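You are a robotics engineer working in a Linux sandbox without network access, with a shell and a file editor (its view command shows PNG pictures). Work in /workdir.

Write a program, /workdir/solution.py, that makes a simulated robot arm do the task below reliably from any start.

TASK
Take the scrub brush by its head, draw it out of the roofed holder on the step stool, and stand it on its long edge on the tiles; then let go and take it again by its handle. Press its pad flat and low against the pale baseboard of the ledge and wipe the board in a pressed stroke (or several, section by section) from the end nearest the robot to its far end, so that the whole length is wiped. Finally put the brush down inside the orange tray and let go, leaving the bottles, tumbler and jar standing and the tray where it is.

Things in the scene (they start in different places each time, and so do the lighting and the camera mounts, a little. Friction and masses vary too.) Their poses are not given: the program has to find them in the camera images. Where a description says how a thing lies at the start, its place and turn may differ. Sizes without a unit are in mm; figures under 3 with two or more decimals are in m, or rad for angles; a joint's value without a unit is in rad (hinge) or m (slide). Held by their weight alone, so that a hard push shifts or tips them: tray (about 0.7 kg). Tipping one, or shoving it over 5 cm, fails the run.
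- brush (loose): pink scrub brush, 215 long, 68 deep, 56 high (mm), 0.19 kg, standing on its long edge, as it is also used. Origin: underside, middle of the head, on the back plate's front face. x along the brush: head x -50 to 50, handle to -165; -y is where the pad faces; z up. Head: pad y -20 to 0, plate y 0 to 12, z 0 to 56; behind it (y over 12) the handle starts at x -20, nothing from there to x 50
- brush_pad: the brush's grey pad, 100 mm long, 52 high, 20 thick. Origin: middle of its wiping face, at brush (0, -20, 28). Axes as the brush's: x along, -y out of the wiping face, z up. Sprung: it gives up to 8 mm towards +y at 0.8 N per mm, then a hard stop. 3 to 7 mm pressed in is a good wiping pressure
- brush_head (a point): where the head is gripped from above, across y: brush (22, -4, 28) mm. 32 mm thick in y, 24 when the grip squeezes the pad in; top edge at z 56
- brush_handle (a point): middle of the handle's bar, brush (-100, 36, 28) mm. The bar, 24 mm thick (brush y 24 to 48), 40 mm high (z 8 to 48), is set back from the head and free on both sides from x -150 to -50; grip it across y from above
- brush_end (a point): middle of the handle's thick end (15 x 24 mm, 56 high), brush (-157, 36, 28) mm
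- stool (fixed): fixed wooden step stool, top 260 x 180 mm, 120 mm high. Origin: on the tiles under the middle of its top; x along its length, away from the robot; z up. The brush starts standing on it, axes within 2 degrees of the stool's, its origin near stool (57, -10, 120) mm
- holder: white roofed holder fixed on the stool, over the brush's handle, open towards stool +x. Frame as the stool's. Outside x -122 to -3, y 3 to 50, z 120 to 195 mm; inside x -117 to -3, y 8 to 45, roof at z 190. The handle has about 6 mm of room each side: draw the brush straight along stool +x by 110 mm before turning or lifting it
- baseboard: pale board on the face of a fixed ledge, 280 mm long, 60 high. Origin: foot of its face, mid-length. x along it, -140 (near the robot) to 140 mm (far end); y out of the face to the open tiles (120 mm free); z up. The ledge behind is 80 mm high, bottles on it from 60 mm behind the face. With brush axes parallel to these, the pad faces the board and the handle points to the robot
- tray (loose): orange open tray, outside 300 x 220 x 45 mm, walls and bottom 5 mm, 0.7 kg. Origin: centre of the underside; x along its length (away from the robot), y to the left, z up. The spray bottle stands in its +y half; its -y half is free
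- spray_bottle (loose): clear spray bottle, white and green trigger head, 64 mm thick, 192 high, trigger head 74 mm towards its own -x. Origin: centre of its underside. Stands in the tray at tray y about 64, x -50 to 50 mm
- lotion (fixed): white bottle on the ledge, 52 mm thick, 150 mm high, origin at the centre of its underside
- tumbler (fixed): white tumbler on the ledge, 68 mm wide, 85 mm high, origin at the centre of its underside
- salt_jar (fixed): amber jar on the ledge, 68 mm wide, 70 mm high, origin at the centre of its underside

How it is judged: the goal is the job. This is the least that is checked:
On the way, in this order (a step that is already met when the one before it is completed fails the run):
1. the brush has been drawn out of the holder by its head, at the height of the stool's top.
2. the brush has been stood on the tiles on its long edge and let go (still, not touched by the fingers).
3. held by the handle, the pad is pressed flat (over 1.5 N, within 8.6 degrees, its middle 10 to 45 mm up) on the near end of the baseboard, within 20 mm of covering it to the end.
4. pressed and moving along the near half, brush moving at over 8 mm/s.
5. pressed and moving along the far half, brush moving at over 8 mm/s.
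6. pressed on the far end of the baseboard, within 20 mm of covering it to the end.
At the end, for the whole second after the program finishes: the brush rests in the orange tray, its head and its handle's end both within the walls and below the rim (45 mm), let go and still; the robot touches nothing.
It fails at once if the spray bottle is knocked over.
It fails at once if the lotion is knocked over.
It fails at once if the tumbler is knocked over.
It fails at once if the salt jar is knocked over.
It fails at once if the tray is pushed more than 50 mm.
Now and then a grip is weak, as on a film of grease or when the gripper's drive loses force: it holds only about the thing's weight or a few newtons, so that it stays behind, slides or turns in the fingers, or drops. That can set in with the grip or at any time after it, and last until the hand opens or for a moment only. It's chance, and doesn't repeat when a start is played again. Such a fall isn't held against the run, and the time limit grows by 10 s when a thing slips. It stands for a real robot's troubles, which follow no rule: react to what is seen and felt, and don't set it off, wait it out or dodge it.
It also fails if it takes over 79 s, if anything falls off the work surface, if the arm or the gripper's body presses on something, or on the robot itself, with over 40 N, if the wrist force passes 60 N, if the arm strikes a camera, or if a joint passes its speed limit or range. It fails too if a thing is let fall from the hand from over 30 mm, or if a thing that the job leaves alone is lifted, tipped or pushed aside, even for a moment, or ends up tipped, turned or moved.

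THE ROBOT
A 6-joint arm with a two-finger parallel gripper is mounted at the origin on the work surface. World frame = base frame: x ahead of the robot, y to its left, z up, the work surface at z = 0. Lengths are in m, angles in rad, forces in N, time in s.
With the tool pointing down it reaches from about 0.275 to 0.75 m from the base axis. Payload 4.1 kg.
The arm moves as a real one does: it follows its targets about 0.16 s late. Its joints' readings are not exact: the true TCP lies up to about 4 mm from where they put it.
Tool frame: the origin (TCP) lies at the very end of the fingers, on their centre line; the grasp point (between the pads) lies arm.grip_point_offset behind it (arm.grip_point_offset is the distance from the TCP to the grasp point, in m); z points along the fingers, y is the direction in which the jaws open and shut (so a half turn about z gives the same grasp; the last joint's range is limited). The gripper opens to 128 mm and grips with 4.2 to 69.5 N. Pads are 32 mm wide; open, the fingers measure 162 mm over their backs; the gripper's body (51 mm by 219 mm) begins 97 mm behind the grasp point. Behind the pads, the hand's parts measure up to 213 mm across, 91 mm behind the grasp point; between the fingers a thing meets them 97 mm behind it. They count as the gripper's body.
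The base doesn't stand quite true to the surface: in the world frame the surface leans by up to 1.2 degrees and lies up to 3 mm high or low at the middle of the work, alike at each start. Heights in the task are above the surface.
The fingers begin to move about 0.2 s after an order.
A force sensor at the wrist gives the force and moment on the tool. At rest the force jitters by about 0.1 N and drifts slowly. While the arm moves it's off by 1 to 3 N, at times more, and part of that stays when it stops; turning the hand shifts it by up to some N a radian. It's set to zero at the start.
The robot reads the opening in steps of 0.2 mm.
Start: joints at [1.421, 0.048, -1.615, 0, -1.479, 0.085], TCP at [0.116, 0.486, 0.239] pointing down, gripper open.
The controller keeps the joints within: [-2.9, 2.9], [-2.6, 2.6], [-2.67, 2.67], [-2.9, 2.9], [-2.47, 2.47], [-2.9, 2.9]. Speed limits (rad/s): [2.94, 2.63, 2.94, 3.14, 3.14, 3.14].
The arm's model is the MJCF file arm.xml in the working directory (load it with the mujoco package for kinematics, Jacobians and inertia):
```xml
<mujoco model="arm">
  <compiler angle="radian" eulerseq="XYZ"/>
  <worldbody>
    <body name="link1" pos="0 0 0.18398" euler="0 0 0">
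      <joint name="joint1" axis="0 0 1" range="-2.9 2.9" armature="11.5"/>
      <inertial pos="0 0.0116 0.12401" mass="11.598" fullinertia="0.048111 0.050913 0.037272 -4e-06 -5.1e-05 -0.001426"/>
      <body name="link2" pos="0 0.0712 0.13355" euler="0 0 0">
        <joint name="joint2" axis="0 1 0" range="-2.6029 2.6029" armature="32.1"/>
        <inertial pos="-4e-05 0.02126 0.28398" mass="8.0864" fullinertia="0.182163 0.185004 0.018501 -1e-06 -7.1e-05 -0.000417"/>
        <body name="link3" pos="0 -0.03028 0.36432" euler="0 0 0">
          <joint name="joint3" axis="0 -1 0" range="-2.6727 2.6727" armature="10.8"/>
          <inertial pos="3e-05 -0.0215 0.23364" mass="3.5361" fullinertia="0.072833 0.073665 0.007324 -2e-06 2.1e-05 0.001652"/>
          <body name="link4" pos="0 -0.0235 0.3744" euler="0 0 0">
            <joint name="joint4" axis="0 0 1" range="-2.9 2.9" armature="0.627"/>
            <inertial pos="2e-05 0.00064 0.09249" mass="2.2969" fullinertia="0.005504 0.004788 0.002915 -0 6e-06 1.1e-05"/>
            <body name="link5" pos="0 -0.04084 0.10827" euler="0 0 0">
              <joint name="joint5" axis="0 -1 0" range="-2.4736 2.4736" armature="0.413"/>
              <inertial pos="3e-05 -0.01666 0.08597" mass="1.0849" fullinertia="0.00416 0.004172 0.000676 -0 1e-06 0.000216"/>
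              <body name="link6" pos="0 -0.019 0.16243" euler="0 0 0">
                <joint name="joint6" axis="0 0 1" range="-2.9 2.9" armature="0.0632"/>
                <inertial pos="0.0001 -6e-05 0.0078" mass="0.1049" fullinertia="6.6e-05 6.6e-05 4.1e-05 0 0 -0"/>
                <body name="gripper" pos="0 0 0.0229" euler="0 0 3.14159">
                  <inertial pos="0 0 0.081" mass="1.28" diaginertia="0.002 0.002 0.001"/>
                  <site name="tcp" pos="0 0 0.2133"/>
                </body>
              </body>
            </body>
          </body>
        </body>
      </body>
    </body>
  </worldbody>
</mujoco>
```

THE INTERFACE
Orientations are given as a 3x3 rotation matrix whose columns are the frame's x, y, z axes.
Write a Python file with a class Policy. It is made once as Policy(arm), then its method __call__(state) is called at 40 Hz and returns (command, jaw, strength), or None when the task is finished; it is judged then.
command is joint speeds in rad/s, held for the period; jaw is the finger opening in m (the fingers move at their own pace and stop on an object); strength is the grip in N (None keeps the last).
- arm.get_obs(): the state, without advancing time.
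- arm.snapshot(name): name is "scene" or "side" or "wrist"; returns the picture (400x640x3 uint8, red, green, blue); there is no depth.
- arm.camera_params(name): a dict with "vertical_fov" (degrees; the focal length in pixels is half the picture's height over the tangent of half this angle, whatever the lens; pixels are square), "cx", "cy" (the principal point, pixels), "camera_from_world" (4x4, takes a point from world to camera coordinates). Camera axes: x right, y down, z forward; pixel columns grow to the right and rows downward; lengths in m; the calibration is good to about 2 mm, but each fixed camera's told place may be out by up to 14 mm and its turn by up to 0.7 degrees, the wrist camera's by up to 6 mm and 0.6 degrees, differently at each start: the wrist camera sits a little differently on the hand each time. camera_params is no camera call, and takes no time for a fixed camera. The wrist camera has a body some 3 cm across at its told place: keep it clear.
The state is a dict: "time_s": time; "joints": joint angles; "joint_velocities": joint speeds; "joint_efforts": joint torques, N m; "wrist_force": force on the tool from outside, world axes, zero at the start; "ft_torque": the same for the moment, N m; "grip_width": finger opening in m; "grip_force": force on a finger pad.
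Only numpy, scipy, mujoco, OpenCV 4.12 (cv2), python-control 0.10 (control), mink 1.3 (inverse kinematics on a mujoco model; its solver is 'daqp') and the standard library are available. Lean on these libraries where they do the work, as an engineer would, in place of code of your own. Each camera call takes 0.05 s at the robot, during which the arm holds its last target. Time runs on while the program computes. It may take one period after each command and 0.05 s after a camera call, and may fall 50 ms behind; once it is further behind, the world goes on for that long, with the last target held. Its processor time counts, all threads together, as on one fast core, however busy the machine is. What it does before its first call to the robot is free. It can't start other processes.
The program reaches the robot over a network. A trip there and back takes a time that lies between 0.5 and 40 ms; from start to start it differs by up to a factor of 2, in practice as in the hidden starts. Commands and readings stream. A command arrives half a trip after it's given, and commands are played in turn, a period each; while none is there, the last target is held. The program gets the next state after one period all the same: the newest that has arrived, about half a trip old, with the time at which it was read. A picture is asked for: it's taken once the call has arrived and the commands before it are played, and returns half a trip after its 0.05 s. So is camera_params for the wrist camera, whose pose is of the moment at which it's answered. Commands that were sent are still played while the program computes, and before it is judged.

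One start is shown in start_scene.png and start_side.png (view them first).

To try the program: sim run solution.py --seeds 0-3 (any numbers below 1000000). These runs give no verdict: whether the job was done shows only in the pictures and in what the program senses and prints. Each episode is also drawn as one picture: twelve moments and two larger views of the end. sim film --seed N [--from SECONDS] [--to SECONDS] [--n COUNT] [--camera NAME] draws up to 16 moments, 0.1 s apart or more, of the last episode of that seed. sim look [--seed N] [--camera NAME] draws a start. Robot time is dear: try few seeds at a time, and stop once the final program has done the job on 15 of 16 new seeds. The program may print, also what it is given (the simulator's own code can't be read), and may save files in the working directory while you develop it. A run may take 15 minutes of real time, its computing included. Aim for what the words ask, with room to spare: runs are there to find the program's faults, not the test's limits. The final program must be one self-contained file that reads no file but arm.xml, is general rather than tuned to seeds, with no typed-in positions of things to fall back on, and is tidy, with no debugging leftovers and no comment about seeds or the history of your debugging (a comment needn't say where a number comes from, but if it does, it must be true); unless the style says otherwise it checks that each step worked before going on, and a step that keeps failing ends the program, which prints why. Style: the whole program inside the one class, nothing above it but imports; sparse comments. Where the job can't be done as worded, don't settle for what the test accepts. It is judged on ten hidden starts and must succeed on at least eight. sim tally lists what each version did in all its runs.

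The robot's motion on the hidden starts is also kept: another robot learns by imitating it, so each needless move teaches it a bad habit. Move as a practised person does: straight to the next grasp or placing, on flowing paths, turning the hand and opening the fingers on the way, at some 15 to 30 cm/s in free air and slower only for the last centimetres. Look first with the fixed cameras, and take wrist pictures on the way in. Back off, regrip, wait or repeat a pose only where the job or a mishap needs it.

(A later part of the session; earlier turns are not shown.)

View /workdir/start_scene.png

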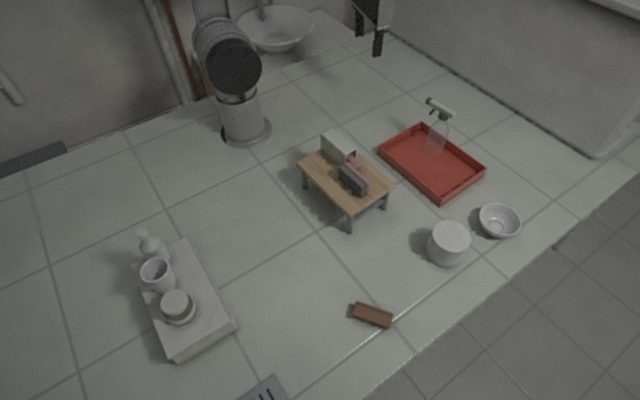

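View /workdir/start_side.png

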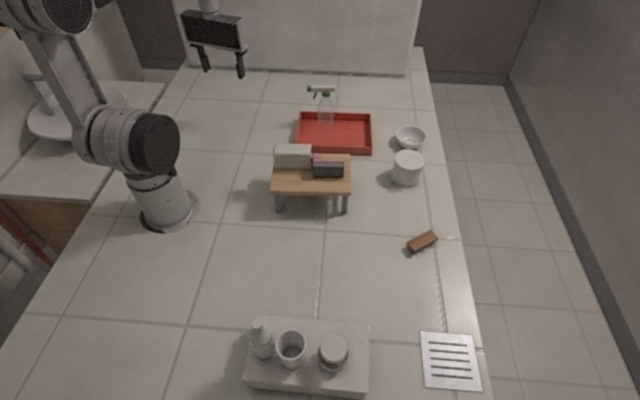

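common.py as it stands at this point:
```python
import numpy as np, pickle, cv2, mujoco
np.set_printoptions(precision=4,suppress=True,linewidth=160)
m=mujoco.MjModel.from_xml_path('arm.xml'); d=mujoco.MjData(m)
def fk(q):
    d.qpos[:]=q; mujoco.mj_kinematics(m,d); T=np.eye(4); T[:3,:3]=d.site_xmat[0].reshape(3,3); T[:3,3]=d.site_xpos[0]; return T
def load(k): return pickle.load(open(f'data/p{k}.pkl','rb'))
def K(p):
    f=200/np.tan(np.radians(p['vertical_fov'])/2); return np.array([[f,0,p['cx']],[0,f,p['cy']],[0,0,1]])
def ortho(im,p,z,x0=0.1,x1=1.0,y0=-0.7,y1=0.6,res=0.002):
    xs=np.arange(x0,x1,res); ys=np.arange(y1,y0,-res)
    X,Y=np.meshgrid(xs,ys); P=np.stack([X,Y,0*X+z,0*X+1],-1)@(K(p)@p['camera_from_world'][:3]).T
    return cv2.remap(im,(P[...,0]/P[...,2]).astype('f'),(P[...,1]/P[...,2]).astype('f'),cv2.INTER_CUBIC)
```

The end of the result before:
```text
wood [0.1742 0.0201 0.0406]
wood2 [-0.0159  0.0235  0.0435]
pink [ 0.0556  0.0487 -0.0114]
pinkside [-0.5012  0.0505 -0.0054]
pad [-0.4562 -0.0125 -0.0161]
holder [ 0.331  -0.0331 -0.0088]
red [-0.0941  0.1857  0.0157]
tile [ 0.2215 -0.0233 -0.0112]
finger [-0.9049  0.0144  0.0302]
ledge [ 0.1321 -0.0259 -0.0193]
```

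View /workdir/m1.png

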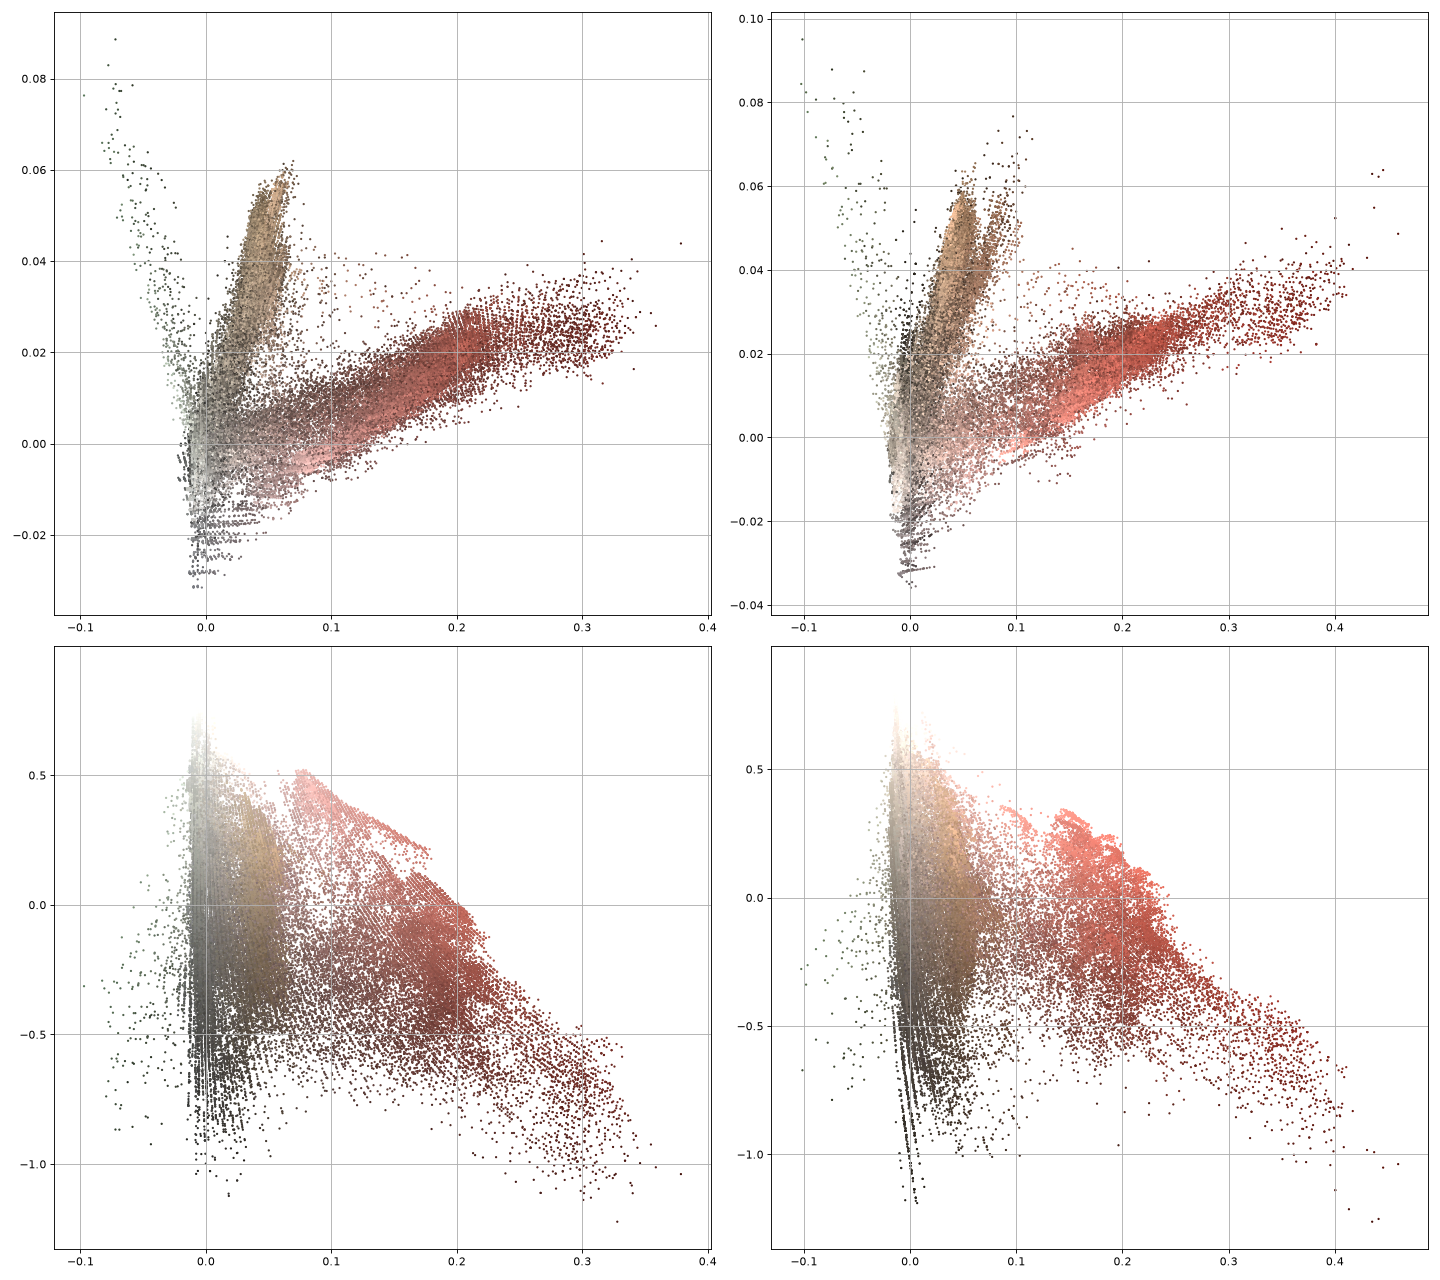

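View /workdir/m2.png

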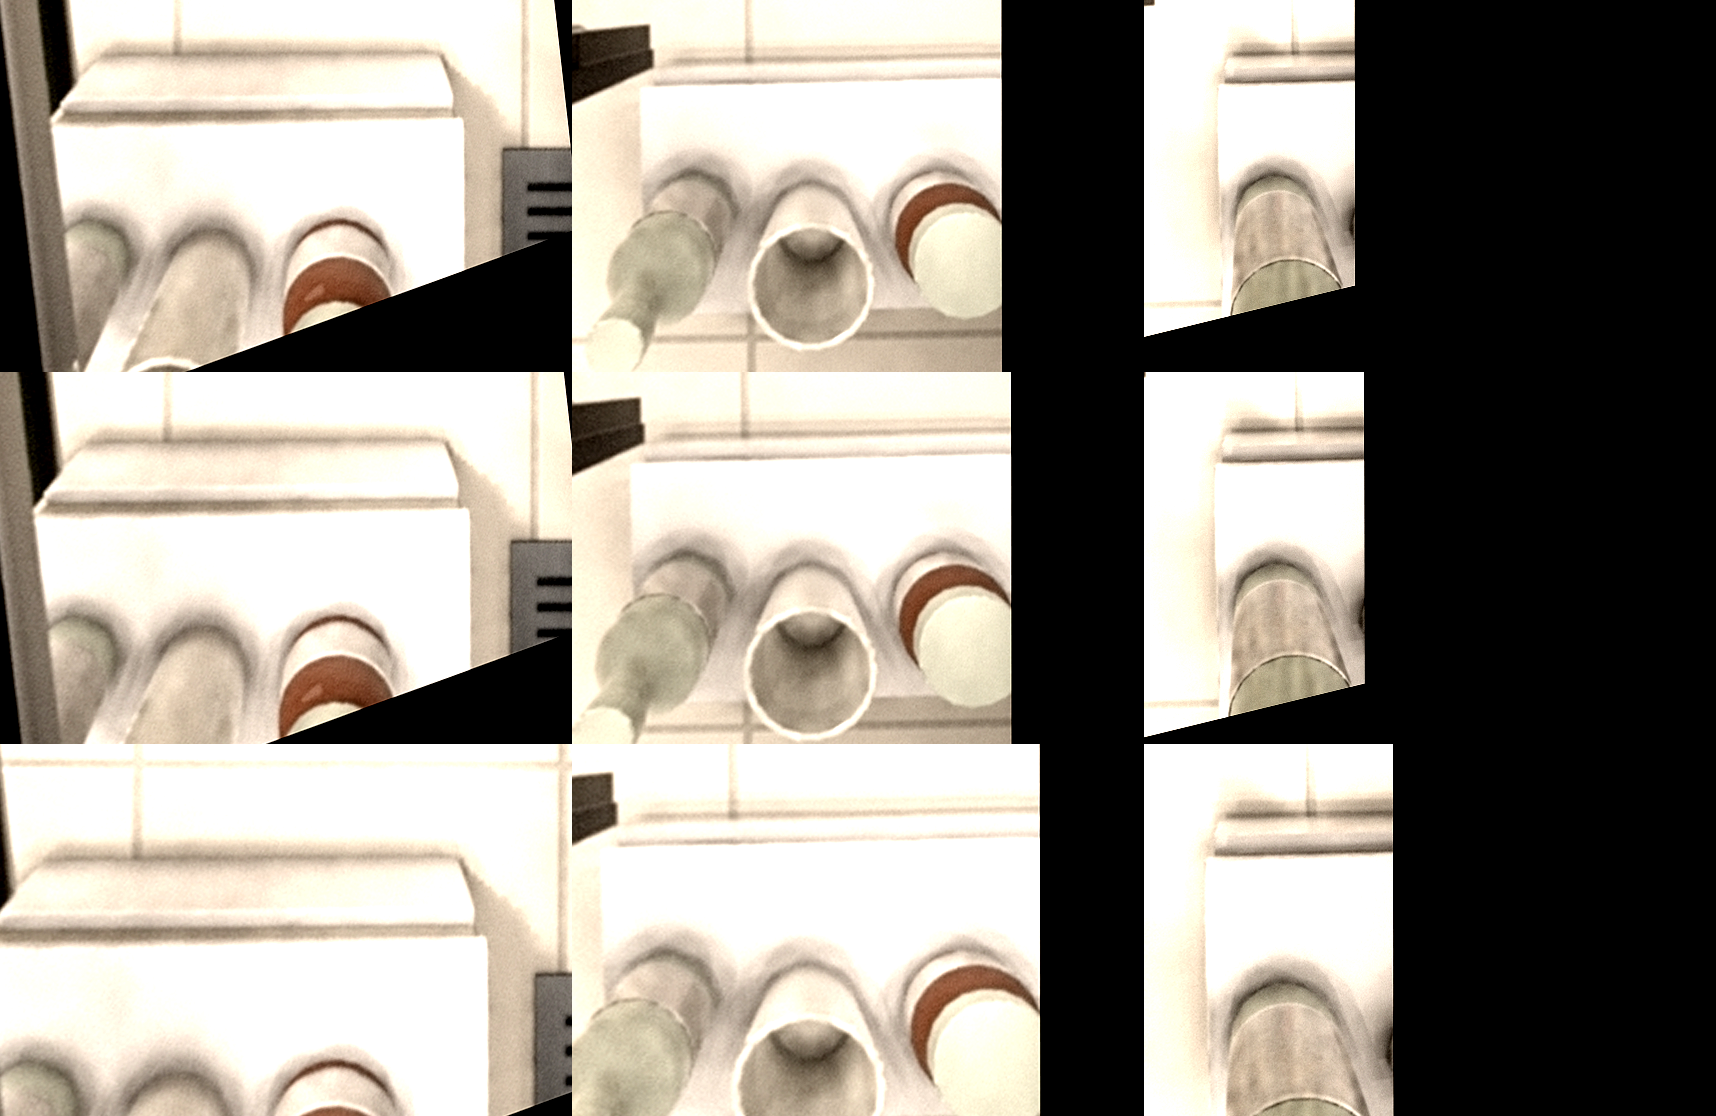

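```bash
cd /workdir; cat > part_vision.py <<'E'
import itertools
from collections import deque

import cv2
import mujoco
import numpy as np
from scipy.spatial.transform import Rotation


class Policy:
    """Draws the brush from its holder, regrips it, wipes the baseboard and puts it in the tray.

    The scene is a tree of frames that carry boxes. A Kalman filter fits the frames, camera mounts
    included, to the edges in each picture. The job is a generator that yields once a period.
    """

    class Failed(Exception):
        pass

    class Slipped(Exception):
        pass

    DT = 0.025
    PARENTS = {'cell': None, 'hand': None, 'wrist': 'hand', 'scene': 'cell', 'side': 'cell', 'floor': 'cell',
               'stool': 'floor', 'tray': 'floor', 'ledge': 'floor', 'bottle': 'floor', 'brush': 'floor'}
    # Against the tiles: a tenth of the log brightness, red minus green, green minus blue.
    COLOURS = {'tile': (0, 0, 0), 'pale': (0, 0, 0), 'white': (0, -.005, 0), 'wood': (-.005, .045, .048),
               'red': (-.02, .2, .02), 'pink': (-.02, .065, -.004), 'grey': (-.06, .008, -.01),
               'black': (-.11, 0, 0), 'mixed': (np.nan,) * 3}
    # Frame, colour, and the box's x, y and z ranges in mm.
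    PARTS = [('stool', 'wood', -130, 130, -90, 90, 105, 120),
             ('stool', 'white', -122, -3, 3, 50, 120, 195),
             ('tray', 'red', -150, 150, -110, 110, 0, 5),
             ('tray', 'red', -150, 150, -110, -105, 0, 45),
             ('tray', 'red', -150, 150, 105, 110, 0, 45),
             ('tray', 'red', -150, -145, -110, 110, 0, 45),
             ('tray', 'red', 145, 150, -110, 110, 0, 45),
             ('ledge', 'pale', -145, 145, -170, -10, 0, 80),
             ('ledge', 'mixed', -135, 110, -140, -70, 80, 165),
             ('brush', 'grey', -50, 50, -20, 0, 2, 54),
             ('brush', 'pink', -50, 50, 0, 12, 0, 56),
             ('brush', 'pink', -50, -20, 12, 48, 8, 48),
             ('brush', 'pink', -150, -50, 24, 48, 8, 48),
             ('brush', 'pink', -165, -150, 24, 48, 0, 56)]

    def __init__(self, arm):
        self.arm = arm
        self.model = mujoco.MjModel.from_xml_path('arm.xml')
        self.data = mujoco.MjData(self.model)
        cv2.setNumThreads(1)
        self.parent = dict(self.PARENTS)
        self.slot = {name: slice(6 * i, 6 * i + 6) for i, name in enumerate(self.parent)}
        self.local = {name: np.eye(4) for name in self.parent}
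        self.cov = np.eye(6 * len(self.parent)) * 1e-10
        self.known = {'hand'}
        self.lens = {}

    # ---- geometry

    @staticmethod
    def pose(x=0., y=0., z=0., yaw=0., pitch=0., roll=0.):
        (ca, cb, cc), (sa, sb, sc) = np.cos([yaw, pitch, roll]), np.sin([yaw, pitch, roll])
        return np.array([[ca * cb, ca * sb * sc - sa * cc, ca * sb * cc + sa * sc, x],
                         [sa * cb, sa * sb * sc + ca * cc, sa * sb * cc - ca * sc, y],
                         [-sb, cb * sc, cb * cc, z], [0, 0, 0, 1]])

    @staticmethod
    def apply(T, points):
        return np.asarray(points) @ T[:3, :3].T + T[:3, 3]

    def chain(self, name):
        return [] if name is None else self.chain(self.parent[name]) + [name]

    def world(self, name):
        return np.eye(4) if name is None else self.world(self.parent[name]) @ self.local[name]

    def assume(self, name, T, shift, turn):
        """Starts a frame afresh, with standard deviations in m and rad."""
        s = self.slot[name]
        self.local[name] = T
        self.cov[s, :] = self.cov[:, s] = 0
        self.cov[s, s] = np.diag(np.r_[np.ones(3) * shift, np.ones(3) * turn] ** 2)
        self.known.add(name)

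    def fk(self, q):
        self.data.qpos[:] = q
        mujoco.mj_kinematics(self.model, self.data)
        T = np.eye(4)
        T[:3, :3], T[:3, 3] = self.data.site_xmat[0].reshape(3, 3), self.data.site_xpos[0]
        return T

    # ---- vision

    @staticmethod
    def features(picture):
        rgb = picture.astype(np.float32) + 4
        total = cv2.transform(rgb, np.ones((1, 3), np.float32))
        r, g, b = cv2.split(rgb)
        return cv2.merge([0.1 * cv2.log(total), (r - g) / total, (g - b) / total])

    def add_camera(self, name, params, base):
        f = 200 / np.tan(np.radians(params['vertical_fov']) / 2)
        self.lens[name] = np.array([[f, 0, params['cx'] - .5], [0, f, params['cy'] - .5], [0, 0, 1]])
        spread = (.003, .005) if name == 'wrist' else (.007, .006)
        self.assume(name, np.linalg.inv(params['camera_from_world'] @ base), *spread)

    def project(self, camera, points):
        p = self.apply(np.linalg.inv(self.world(camera)), points) @ self.lens[camera].T
        return p[..., :2] / np.maximum(p[..., 2:], 1e-3)

    @staticmethod
    def sample(image, pixels):
        flat = pixels.reshape(len(pixels), -1, 2).astype(np.float32)
        values = cv2.remap(image, flat, None, cv2.INTER_LINEAR, borderMode=cv2.BORDER_REPLICATE)
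        return values.reshape(pixels.shape[:-1] + image.shape[2:])

    def visible_parts(self, width):
        w = width * 500
        hand = [('hand', 'black', -16, 16, w, w + 17, -45, 0), ('hand', 'black', -16, 16, -w - 17, -w, -45, 0),
                ('hand', 'mixed', -19, 19, w - 2, w + 22, -110, -25), ('hand', 'mixed', -19, 19, -w - 22, 2 - w, -110, -25),
                ('hand', 'mixed', -28, 28, -115, 115, -190, -102)]
        return [part for part in self.PARTS if part[0] in self.known] + hand

    def first_hit(self, camera, pixels, parts):
        """Index of the part that each pixel shows; -1 for the tiles."""
        C = self.world(camera)
        rays = np.c_[pixels, np.ones(len(pixels))] @ (C[:3, :3] @ np.linalg.inv(self.lens[camera])).T
        frames = {name: np.linalg.inv(self.world(name)) for name in {part[0] for part in parts}}
        views = {name: (self.apply(T, C[:3, 3])[:, None], 1 / (T[:3, :3] @ rays.T + 1e-12)) for name, T in frames.items()}
        depth = np.empty((len(parts), len(rays)))
        for i, (name, _, *box) in enumerate(parts):
            eye, slope = views[name]
            box = np.reshape(box, (3, 2)) / 1000 - eye
            a, b = box[:, :1] * slope, box[:, 1:] * slope
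            near, far = np.minimum(a, b).max(0), np.maximum(a, b).min(0)
            depth[i] = np.where((near < far) & (near > 0), near, np.inf)
        return np.where(np.isfinite(depth.min(0)), depth.argmin(0), -1)

    def outline(self, camera, names, width):
        """Points on the edges that the camera should see, with the colour step across each."""
        parts = self.visible_parts(width)
        spacing = .007 if camera == 'wrist' else .012
        rows = []
        for i, (name, colour, *box) in enumerate(parts):
            if name not in names or colour == 'mixed':
                continue
            box = np.reshape(box, (3, 2)) / 1000
            eye = self.apply(np.linalg.inv(self.world(name)), self.world(camera)[:3, 3])
            facing = np.c_[eye < box[:, 0], eye > box[:, 1]]
            for (a, b, c), u, v in itertools.product(((0, 1, 2), (1, 0, 2), (2, 0, 1)), (0, 1), (0, 1)):
                wanted = (c == 2 and v == 1) if colour == 'pale' else facing[b, u] != facing[c, v]
                if wanted:
                    count = max(1, int((box[a, 1] - box[a, 0]) / spacing))
                    row = np.zeros((count, 11))
                    row[:, a] = box[a, 0] + (np.arange(count) + .5) / count * (box[a, 1] - box[a, 0])
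                    row[:, b], row[:, c], row[:, 3 + a] = box[b, u], box[c, v], .001
                    row[:, 6:] = *box.mean(1), i, len(rows)
                    rows.append(row)
        rows = np.vstack(rows)
        part = rows[:, 9].astype(int)
        frame = np.array([p[0] for p in parts])[part]
        points = np.stack([rows[:, :3], rows[:, :3] + rows[:, 3:6], rows[:, 6:9]])
        for name in names:
            points[:, frame == name] = self.apply(self.world(name), points[:, frame == name])
        at, ahead, middle = self.project(camera, points)
        normal = (ahead - at)[:, ::-1] * (1, -1)
        normal /= np.linalg.norm(normal, axis=1, keepdims=True) + 1e-9
        normal *= np.sign(np.sum(normal * (at - middle), axis=1, keepdims=True))
        inner, outer = self.first_hit(camera, np.vstack([at - .7 * normal, at + 2 * normal]), parts).reshape(2, -1)
        colours = np.array([self.COLOURS[p[1]] for p in parts] + [self.COLOURS['tile']])
        step = colours[outer] - colours[part]
        plain = frame == 'ledge'
        keep = ((inner == part) & np.all((at > 8) & (at < (632, 392)), axis=1) & np.isfinite(step[:, 0])
                & np.where(plain, (outer == part) | (outer < 0), np.linalg.norm(step, axis=1) > .03))
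        edges = dict(point=rows[:, :3], frame=frame, normal=normal, step=step, plain=plain, edge=rows[:, 10], at=at)
        return {key: value[keep] for key, value in edges.items()}

    def match(self, image, edges, reach):
        """Moves each outline point across its edge to the likeliest step in the picture."""
        normal, offsets = edges['normal'], np.arange(-reach - 2, reach + 3)
        along = normal[:, None, None, ::-1] * (1, -1) * np.array([-1.5, 0, 1.5])[:, None, None]
        profile = self.sample(image, edges['at'][:, None, None] + along + normal[:, None, None] * offsets[:, None]).mean(1)
        slope = profile[:, 2:] - profile[:, :-2]
        step = edges['step']
        response = np.einsum('nsc,nc->ns', slope, step) / (np.sum(step ** 2, axis=1, keepdims=True) + 1e-9)
        plain = edges['plain']
        if plain.any():
            order, edge = np.arange(plain.sum()), edges['edge'][plain]
            near = (edge[:, None] == edge) & (abs(order[:, None] - order) <= 3)
            smooth = np.tensordot(near / near.sum(1, keepdims=True), slope[plain], 1)
            response[plain] = np.linalg.norm(smooth, axis=2) / .016
        peaks = (response[:, 1:-1] >= response[:, :-2]) & (response[:, 1:-1] >= response[:, 2:])
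        best = np.argmax(peaks * response[:, 1:-1] * np.exp(-(offsets[2:-2] / reach) ** 2), axis=1)
        low, top, high = (response[np.arange(len(best)), best + k] for k in range(3))
        shift = offsets[2:-2][best] + np.clip(.5 * (low - high) / (low - 2 * top + high - 1e-9), -.5, .5)
        edges['seen'] = edges['at'] + normal * shift[:, None]
        edges['found'] = (top > .17) & (top >= low) & (top >= high)

    def residuals(self, camera, edges):
        """Misfit of each outline point in pixels, and its derivatives by every frame."""
        points = np.empty_like(edges['point'])
        names = set(edges['frame'])
        for name in names:
            points[edges['frame'] == name] = self.apply(self.world(name), edges['point'][edges['frame'] == name])
        C, normal = self.world(camera), edges['normal']
        p = (points - C[:3, 3]) @ C[:3, :3]
        slope = np.c_[normal, -np.sum(normal * p[:, :2], axis=1) / p[:, 2]] / p[:, 2:] * self.lens[camera][0, 0]
        slope = slope @ C[:3, :3].T
        J = np.zeros((len(points), len(self.cov)))
        for name, rows, sign in [(name, edges['frame'] == name, 1) for name in names] + [(camera, slice(None), -1)]:
            moment = np.cross(points[rows], slope[rows])
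            for link in self.chain(name):
                T = self.world(link)
                x, y, z = T[:3, 3]
                turn = moment - slope[rows] @ np.array([[0, z, -y], [-z, 0, x], [y, -x, 0]])
                J[rows, self.slot[link]] += sign * np.c_[slope[rows] @ T[:3, :3], turn @ T[:3, :3]]
        return np.sum(normal * (self.project(camera, points) - edges['seen']), axis=1), J

    def fit(self, images, names, width, reaches=(12, 6, 3)):
        """Iterated Kalman update on the named things' edges. Returns the share of each outline that fits."""
        start, prior = dict(self.local), np.linalg.inv(self.cov)
        x, information, tally = np.zeros(len(prior)), prior, []
        for reach in reaches:
            outlines = {}
            for camera, image in images.items():
                edges = self.outline(camera, names, width)
                if len(edges['at']):
                    self.match(image, edges, reach)
                    outlines[camera] = edges
                yield
            for scale in (reach / 2, reach / 3, reach / 4):
                information, pull, tally = prior.copy(), -prior @ x, []
                for camera, edges in outlines.items():
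                    r, J = self.residuals(camera, edges)
                    weight = edges['found'] / (1 + (r / scale) ** 2) ** 2 / 1.5 ** 2
                    information += J.T @ (J * weight[:, None])
                    pull -= J.T @ (weight * r)
                    tally += zip(edges['frame'], edges['found'] & (abs(r) < 1.5))
                x += np.linalg.solve(information, pull)
                for name, s in self.slot.items():
                    self.local[name] = start[name] @ self.pose(*x[s][:3], *x[s][:2:-1])
            yield
        self.cov = np.linalg.inv(information)
        return {name: sum(ok for n, ok in tally if n == name) / max(10, sum(n == name for n, _ in tally)) for name in names}

    def plan_view(self, camera, image, height, cell):
        """The picture as seen from above over the arm's reach; pixel (0, 0) is at (0.1, -0.7)."""
        ground = (np.linalg.inv(self.world(camera)) @ self.world('floor') @ self.pose(.1, -.7, height))[:3, [0, 1, 3]]
        return cv2.warpPerspective(image, self.lens[camera] @ ground * (cell, cell, 1), (int(.85 / cell), int(1.4 / cell)),
                                   flags=cv2.INTER_LINEAR | cv2.WARP_INVERSE_MAP, borderMode=cv2.BORDER_REPLICATE)

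    def search(self, view, cell, yaws, score):
        """The pose on the tiles at which score, run on the turned plan view, is highest."""
        best = (-np.inf,)
        for yaw in yaws:
            M = cv2.getRotationMatrix2D((view.shape[1] / 2, view.shape[0] / 2), -np.degrees(yaw), 1)
            turned = cv2.warpAffine(view, M, view.shape[1::-1], flags=cv2.INTER_LINEAR | cv2.WARP_INVERSE_MAP)
            _, value, _, pixel = cv2.minMaxLoc(score(turned))
            best = max(best, (value, *(M @ (*pixel, 1) * cell + (.1, -.7)), yaw))
            yield
        return best[0], self.pose(best[1], best[2], 0, best[3])

    def find_coloured(self, images, name, height, size, mask):
        cell = .005
        view = np.mean([mask(self.plan_view(camera, image, height, cell)) for camera, image in images.items()],
                       axis=0, dtype=np.float32)
        box = tuple(int(side / cell) | 1 for side in size)
        value, T = yield from self.search(view ** 2, cell, np.radians(np.arange(-40, 41, 2.5)), lambda v: cv2.blur(v, box))
        if value < .3:
            raise self.Failed(f'the {name} is not in sight')
        self.assume(name, T, (.02, .02, .0003), (.001, .001, .1))

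    def find_ledge(self, images):
        """The ledge has the colour of the tiles, so it is found by the four edges of its top."""
        cell, views = .004, []
        for camera, image in images.items():
            view = self.plan_view(camera, image, .08, cell)
            colourless = cv2.erode(np.uint8(view[..., 1] + view[..., 2] < .04), np.ones((7, 7), np.uint8))
            grey = np.uint8(np.clip(view[..., 0] * 1000 + 150, 0, 255))
            views.append(cv2.medianBlur(grey, 5))
        views = cv2.merge(views).astype(np.float32)

        def score(view):
            long, short = (abs(cv2.blur(cv2.Sobel(view, -1, *order, ksize=3), run)) for order, run in
                           (((0, 1), (17, 1)), ((1, 0), (1, 13))))
            long, short = (cv2.transform(e / (e + 25), np.ones((1, 2))) for e in (long, short))
            long, short = cv2.dilate(long, np.ones((2, 1))), cv2.dilate(short, np.ones((1, 2)))
            long = long[:, 9:-63] + long[:, 27:-45] + long[:, 45:-27] + long[:, 63:-9]
            short = short[7:-33] + short[20:-20] + short[33:-7]
            total = long[:-40] + long[40:] + short[:, :-72] + short[:, 72:]
            return cv2.copyMakeBorder(total * cv2.erode(free(view), np.ones((1, 1)))[20:-20, 36:-36], 20, 20, 36, 36, cv2.BORDER_CONSTANT) / 28

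        free = lambda v: np.float32(v[..., 0] > 0)
        for name, x, y in (('stool', .15, .11), ('tray', .17, .13)):
            corners = self.apply(self.local[name], [(-x, -y, 0), (x, -y, 0), (x, y, 0), (-x, y, 0)])
            cv2.fillConvexPoly(views, np.int32((corners[:, :2] - (.1, -.7)) / cell), 0)
        value, T = yield from self.search(views, cell, np.radians(np.arange(-24, 25, 1.5)), score)
        self.value=value
        self.assume('ledge', T @ self.pose(0, .09), (.02, .02, .0003), (.001, .001, .1))
E
cat > t3.py <<'E'
from common import *
import time,sys
from part_vision import Policy
def run(g):
    try:
        while True: next(g)
    except StopIteration as e: return e.value
def draw(p,cam,im,names,w,z=1):
    im=cv2.resize(im,None,fx=z,fy=z,interpolation=cv2.INTER_CUBIC); e=p.outline(cam,names,w)
    for a in e['at']: cv2.circle(im,tuple(np.int32((a+.5)*z)),1,(0,255,255),-1)
    return im
def xyz(T): return np.r_[T[:3,3]*1000,np.degrees([np.arctan2(T[1,0],T[0,0]),-np.arcsin(T[2,0]),np.arctan2(T[2,1],T[2,2])])].round(1)
def start(D):
    p=Policy(None); H=p.fk(D['st']['joints']); p.local['hand']=H
    I={}
    for n in('scene','side'):
        p.add_camera(n,D[n][1],np.eye(4)); f=p.features(D[n][0]); I[n]=f-np.median(f[100::4,::4].reshape(-1,3),0)
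    p.add_camera('wrist',D['wrist'][1],H)
    p.assume('floor',np.eye(4),(1e-5,1e-5,.006),(.012,.012,1e-5))
    t=time.time()
    run(p.find_coloured(I,'stool',.12,(.26,.18),lambda v:(v[...,2]>.022)&(v[...,1]>.015)&(v[...,1]<.075)))
    run(p.find_coloured(I,'tray',.04,(.3,.22),lambda v:(v[...,1]>.06)&(v[...,2]<.25*v[...,1])))
    p.assume('brush',p.local['stool']@p.pose(.057,-.01,.12),(.01,.01,.0005),(.002,.002,.05))
    t1=time.time()
    q=run(p.fit(I,['stool','tray'],.128,(8,4)))
    p.assume('brush',p.local['stool']@p.pose(.057,-.01,.12),(.005,.005,.0005),(.002,.002,.03))
    t2=time.time()
    run(p.find_ledge(I))
    t3=time.time()
    q=run(p.fit(I,['stool','tray','ledge','brush'],.128,(4,3)))
    t4=time.time()
    q.update(run(p.fit({'wrist':p.features(D['wrist'][0])},['hand'],D['st']['grip_width'])))
    p.times=np.diff([t,t1,t2,t3,t4,time.time()]); p.q=q; p.I=I
    return p
if __name__=='__main__':
  R=[];Wr=[]
  for k in range(16):
    D=load(k); p=start(D)
    c=p.apply(np.linalg.inv(p.local['ledge'])@p.local['stool'],[(-.13,-.09,0),(.13,-.09,0)])
    print(k,xyz(p.local['stool'])[[0,1,3]],xyz(p.local['tray'])[[0,1,3]],xyz(p.local['ledge'])[[0,1,3]],xyz(p.local['floor'])[[2,4,5]],round(p.value,2),np.round(list(p.q.values()),2),'gap',(c[:,1]*1000).round())
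    R.append(np.hstack([draw(p,n,D[n][0],['stool','tray','ledge','brush'],.128,2)[200:760,300:920] for n in('scene','side')]))
    Wr.append(draw(p,'wrist',D['wrist'][0],['hand'],.128,3)[630:900,300:1400])
  print(p.times)
  cv2.imwrite('m1.png',cv2.resize(np.vstack([np.hstack(R[2*i:2*i+2]) for i in range(4)]),None,fx=.8,fy=.8,interpolation=cv2.INTER_AREA)[...,::-1])
  cv2.imwrite('m2.png',np.vstack(Wr[:4])[...,::-1])
E
OMP_NUM_THREADS=1 python t3.py
```

View /workdir/m1.png

View /workdir/m2.png

```text
0 [513.2 -93.3 -18. ] [517.9 302.9   1.6] [ 589.8 -229.8   -8.8] [ 0.4  0.6 -1.6] 0.73 [0.83 0.96 0.98 0.82 0.43] gap [55. 14.]
1 [565.5  32.5  19.3] [464.9 451.3   7.7] [ 619.7 -275.3    0.5] [-8.7  0.6 -1.6] 0.72 [0.55 0.93 1.   0.83 0.52] gap [181. 265.]
2 [518.9 -20.3 -14.7] [541.3 373.8  -3.1] [540.6 265.8  -6.6] [-6.4  0.2 -1.4] 0.64 [0.87 0.94 0.67 0.76 0.52] gap [-357. -394.]
3 [480.8 -19.3   3.1] [547.4 361.1   7.2] [ 580.5 -335.9    0.3] [-8.2  0.6 -1.8] 0.65 [0.88 0.92 1.   0.84 0.52] gap [221. 234.]
4 [564.9  35.6  -8. ] [474.6 364.2   3.1] [ 544.1 -228.6   -4.5] [-4.7  0.3 -1.4] 0.59 [0.63 0.96 0.92 0.79 0.61] gap [183. 167.]
5 [485.8  73.  -13.3] [524.7 395.3   0.2] [ 603.9 -251.2   -0. ] [-2.   0.8 -1.2] 0.62 [0.69 0.98 0.95 0.89 0.55] gap [267. 207.]
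6 [514.4 -75.5  -4.3] [451.7 253.3   4.9] [ 564.3 -312.4    6.1] [-5.8  0.5 -1.4] 0.61 [0.69 0.97 1.   0.8  0.48] gap [176. 129.]
7 [530.4 -29.   10.4] [404.6 323.2  -8.7] [ 595.9 -255.3   -4.4] [-6.4  0.4 -1.4] 0.7 [0.73 0.99 1.   0.82 0.52] gap [100. 167.]
8 [518.8 105.5 -10.6] [476.7 346.6  -9.4] [ 563.4 -346.3   -3.6] [-1.1 -0.1 -0.4] 0.56 [0.93 0.9  0.96 0.81 0.52] gap [375. 343.]
9 [539.4  19.6   9.1] [564.  339.2   7.2] [231.8 443.3   7.9] [-3.9  0.8 -1.5] 0.56 [0.72 0.99 0.26 0.79 0.56] gap [-555. -549.]
10 [513.9 -63.9 -13. ] [365.7 476.7 -37.3] [ 500.3 -209.7   -3. ] [ 0.9  0.1 -0.3] 0.68 [0.86 0.05 1.   0.73 0.52] gap [80. 35.]
11 [468.1  10.9 -16.3] [381.6 402.8  -2.2] [ 565.6 -271.1    0.7] [-3.8  0.4 -1.4] 0.67 [0.8  0.9  1.   0.85 0.43] gap [235. 159.]
12 [447.6 127.8 -11.1] [535.4 370.6  -7.3] [ 566.1 -236.2    0.9] [-7.2  0.3 -1.2] 0.74 [0.95 0.99 1.   0.94 0.5 ] gap [305. 251.]
13 [511.3 -72.   -9. ] [525.7 337.5   3.9] [534.6 209.9  -7.1] [-4.9  0.3 -1.9] 0.66 [0.82 0.99 0.38 0.74 0.5 ] gap [-368. -377.]
14 [533.9 -43.4  13.1] [564.9 403.7   3.4] [614.  706.7   0.7] [-3.4  0.5 -1.4] 0.64 [0.85 0.9  0.32 0.9  0.57] gap [-865. -809.]
15 [476.5 153.5 -16.5] [482.5 420.5   4.4] [ 530.7 -210.4    5.5] [-4.9  0.2 -1.1] 0.67 [0.77 0.94 0.99 0.87 0.35] gap [333. 235.]
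[0.0175 0.0121 0.0425 0.0189 0.0087]
```

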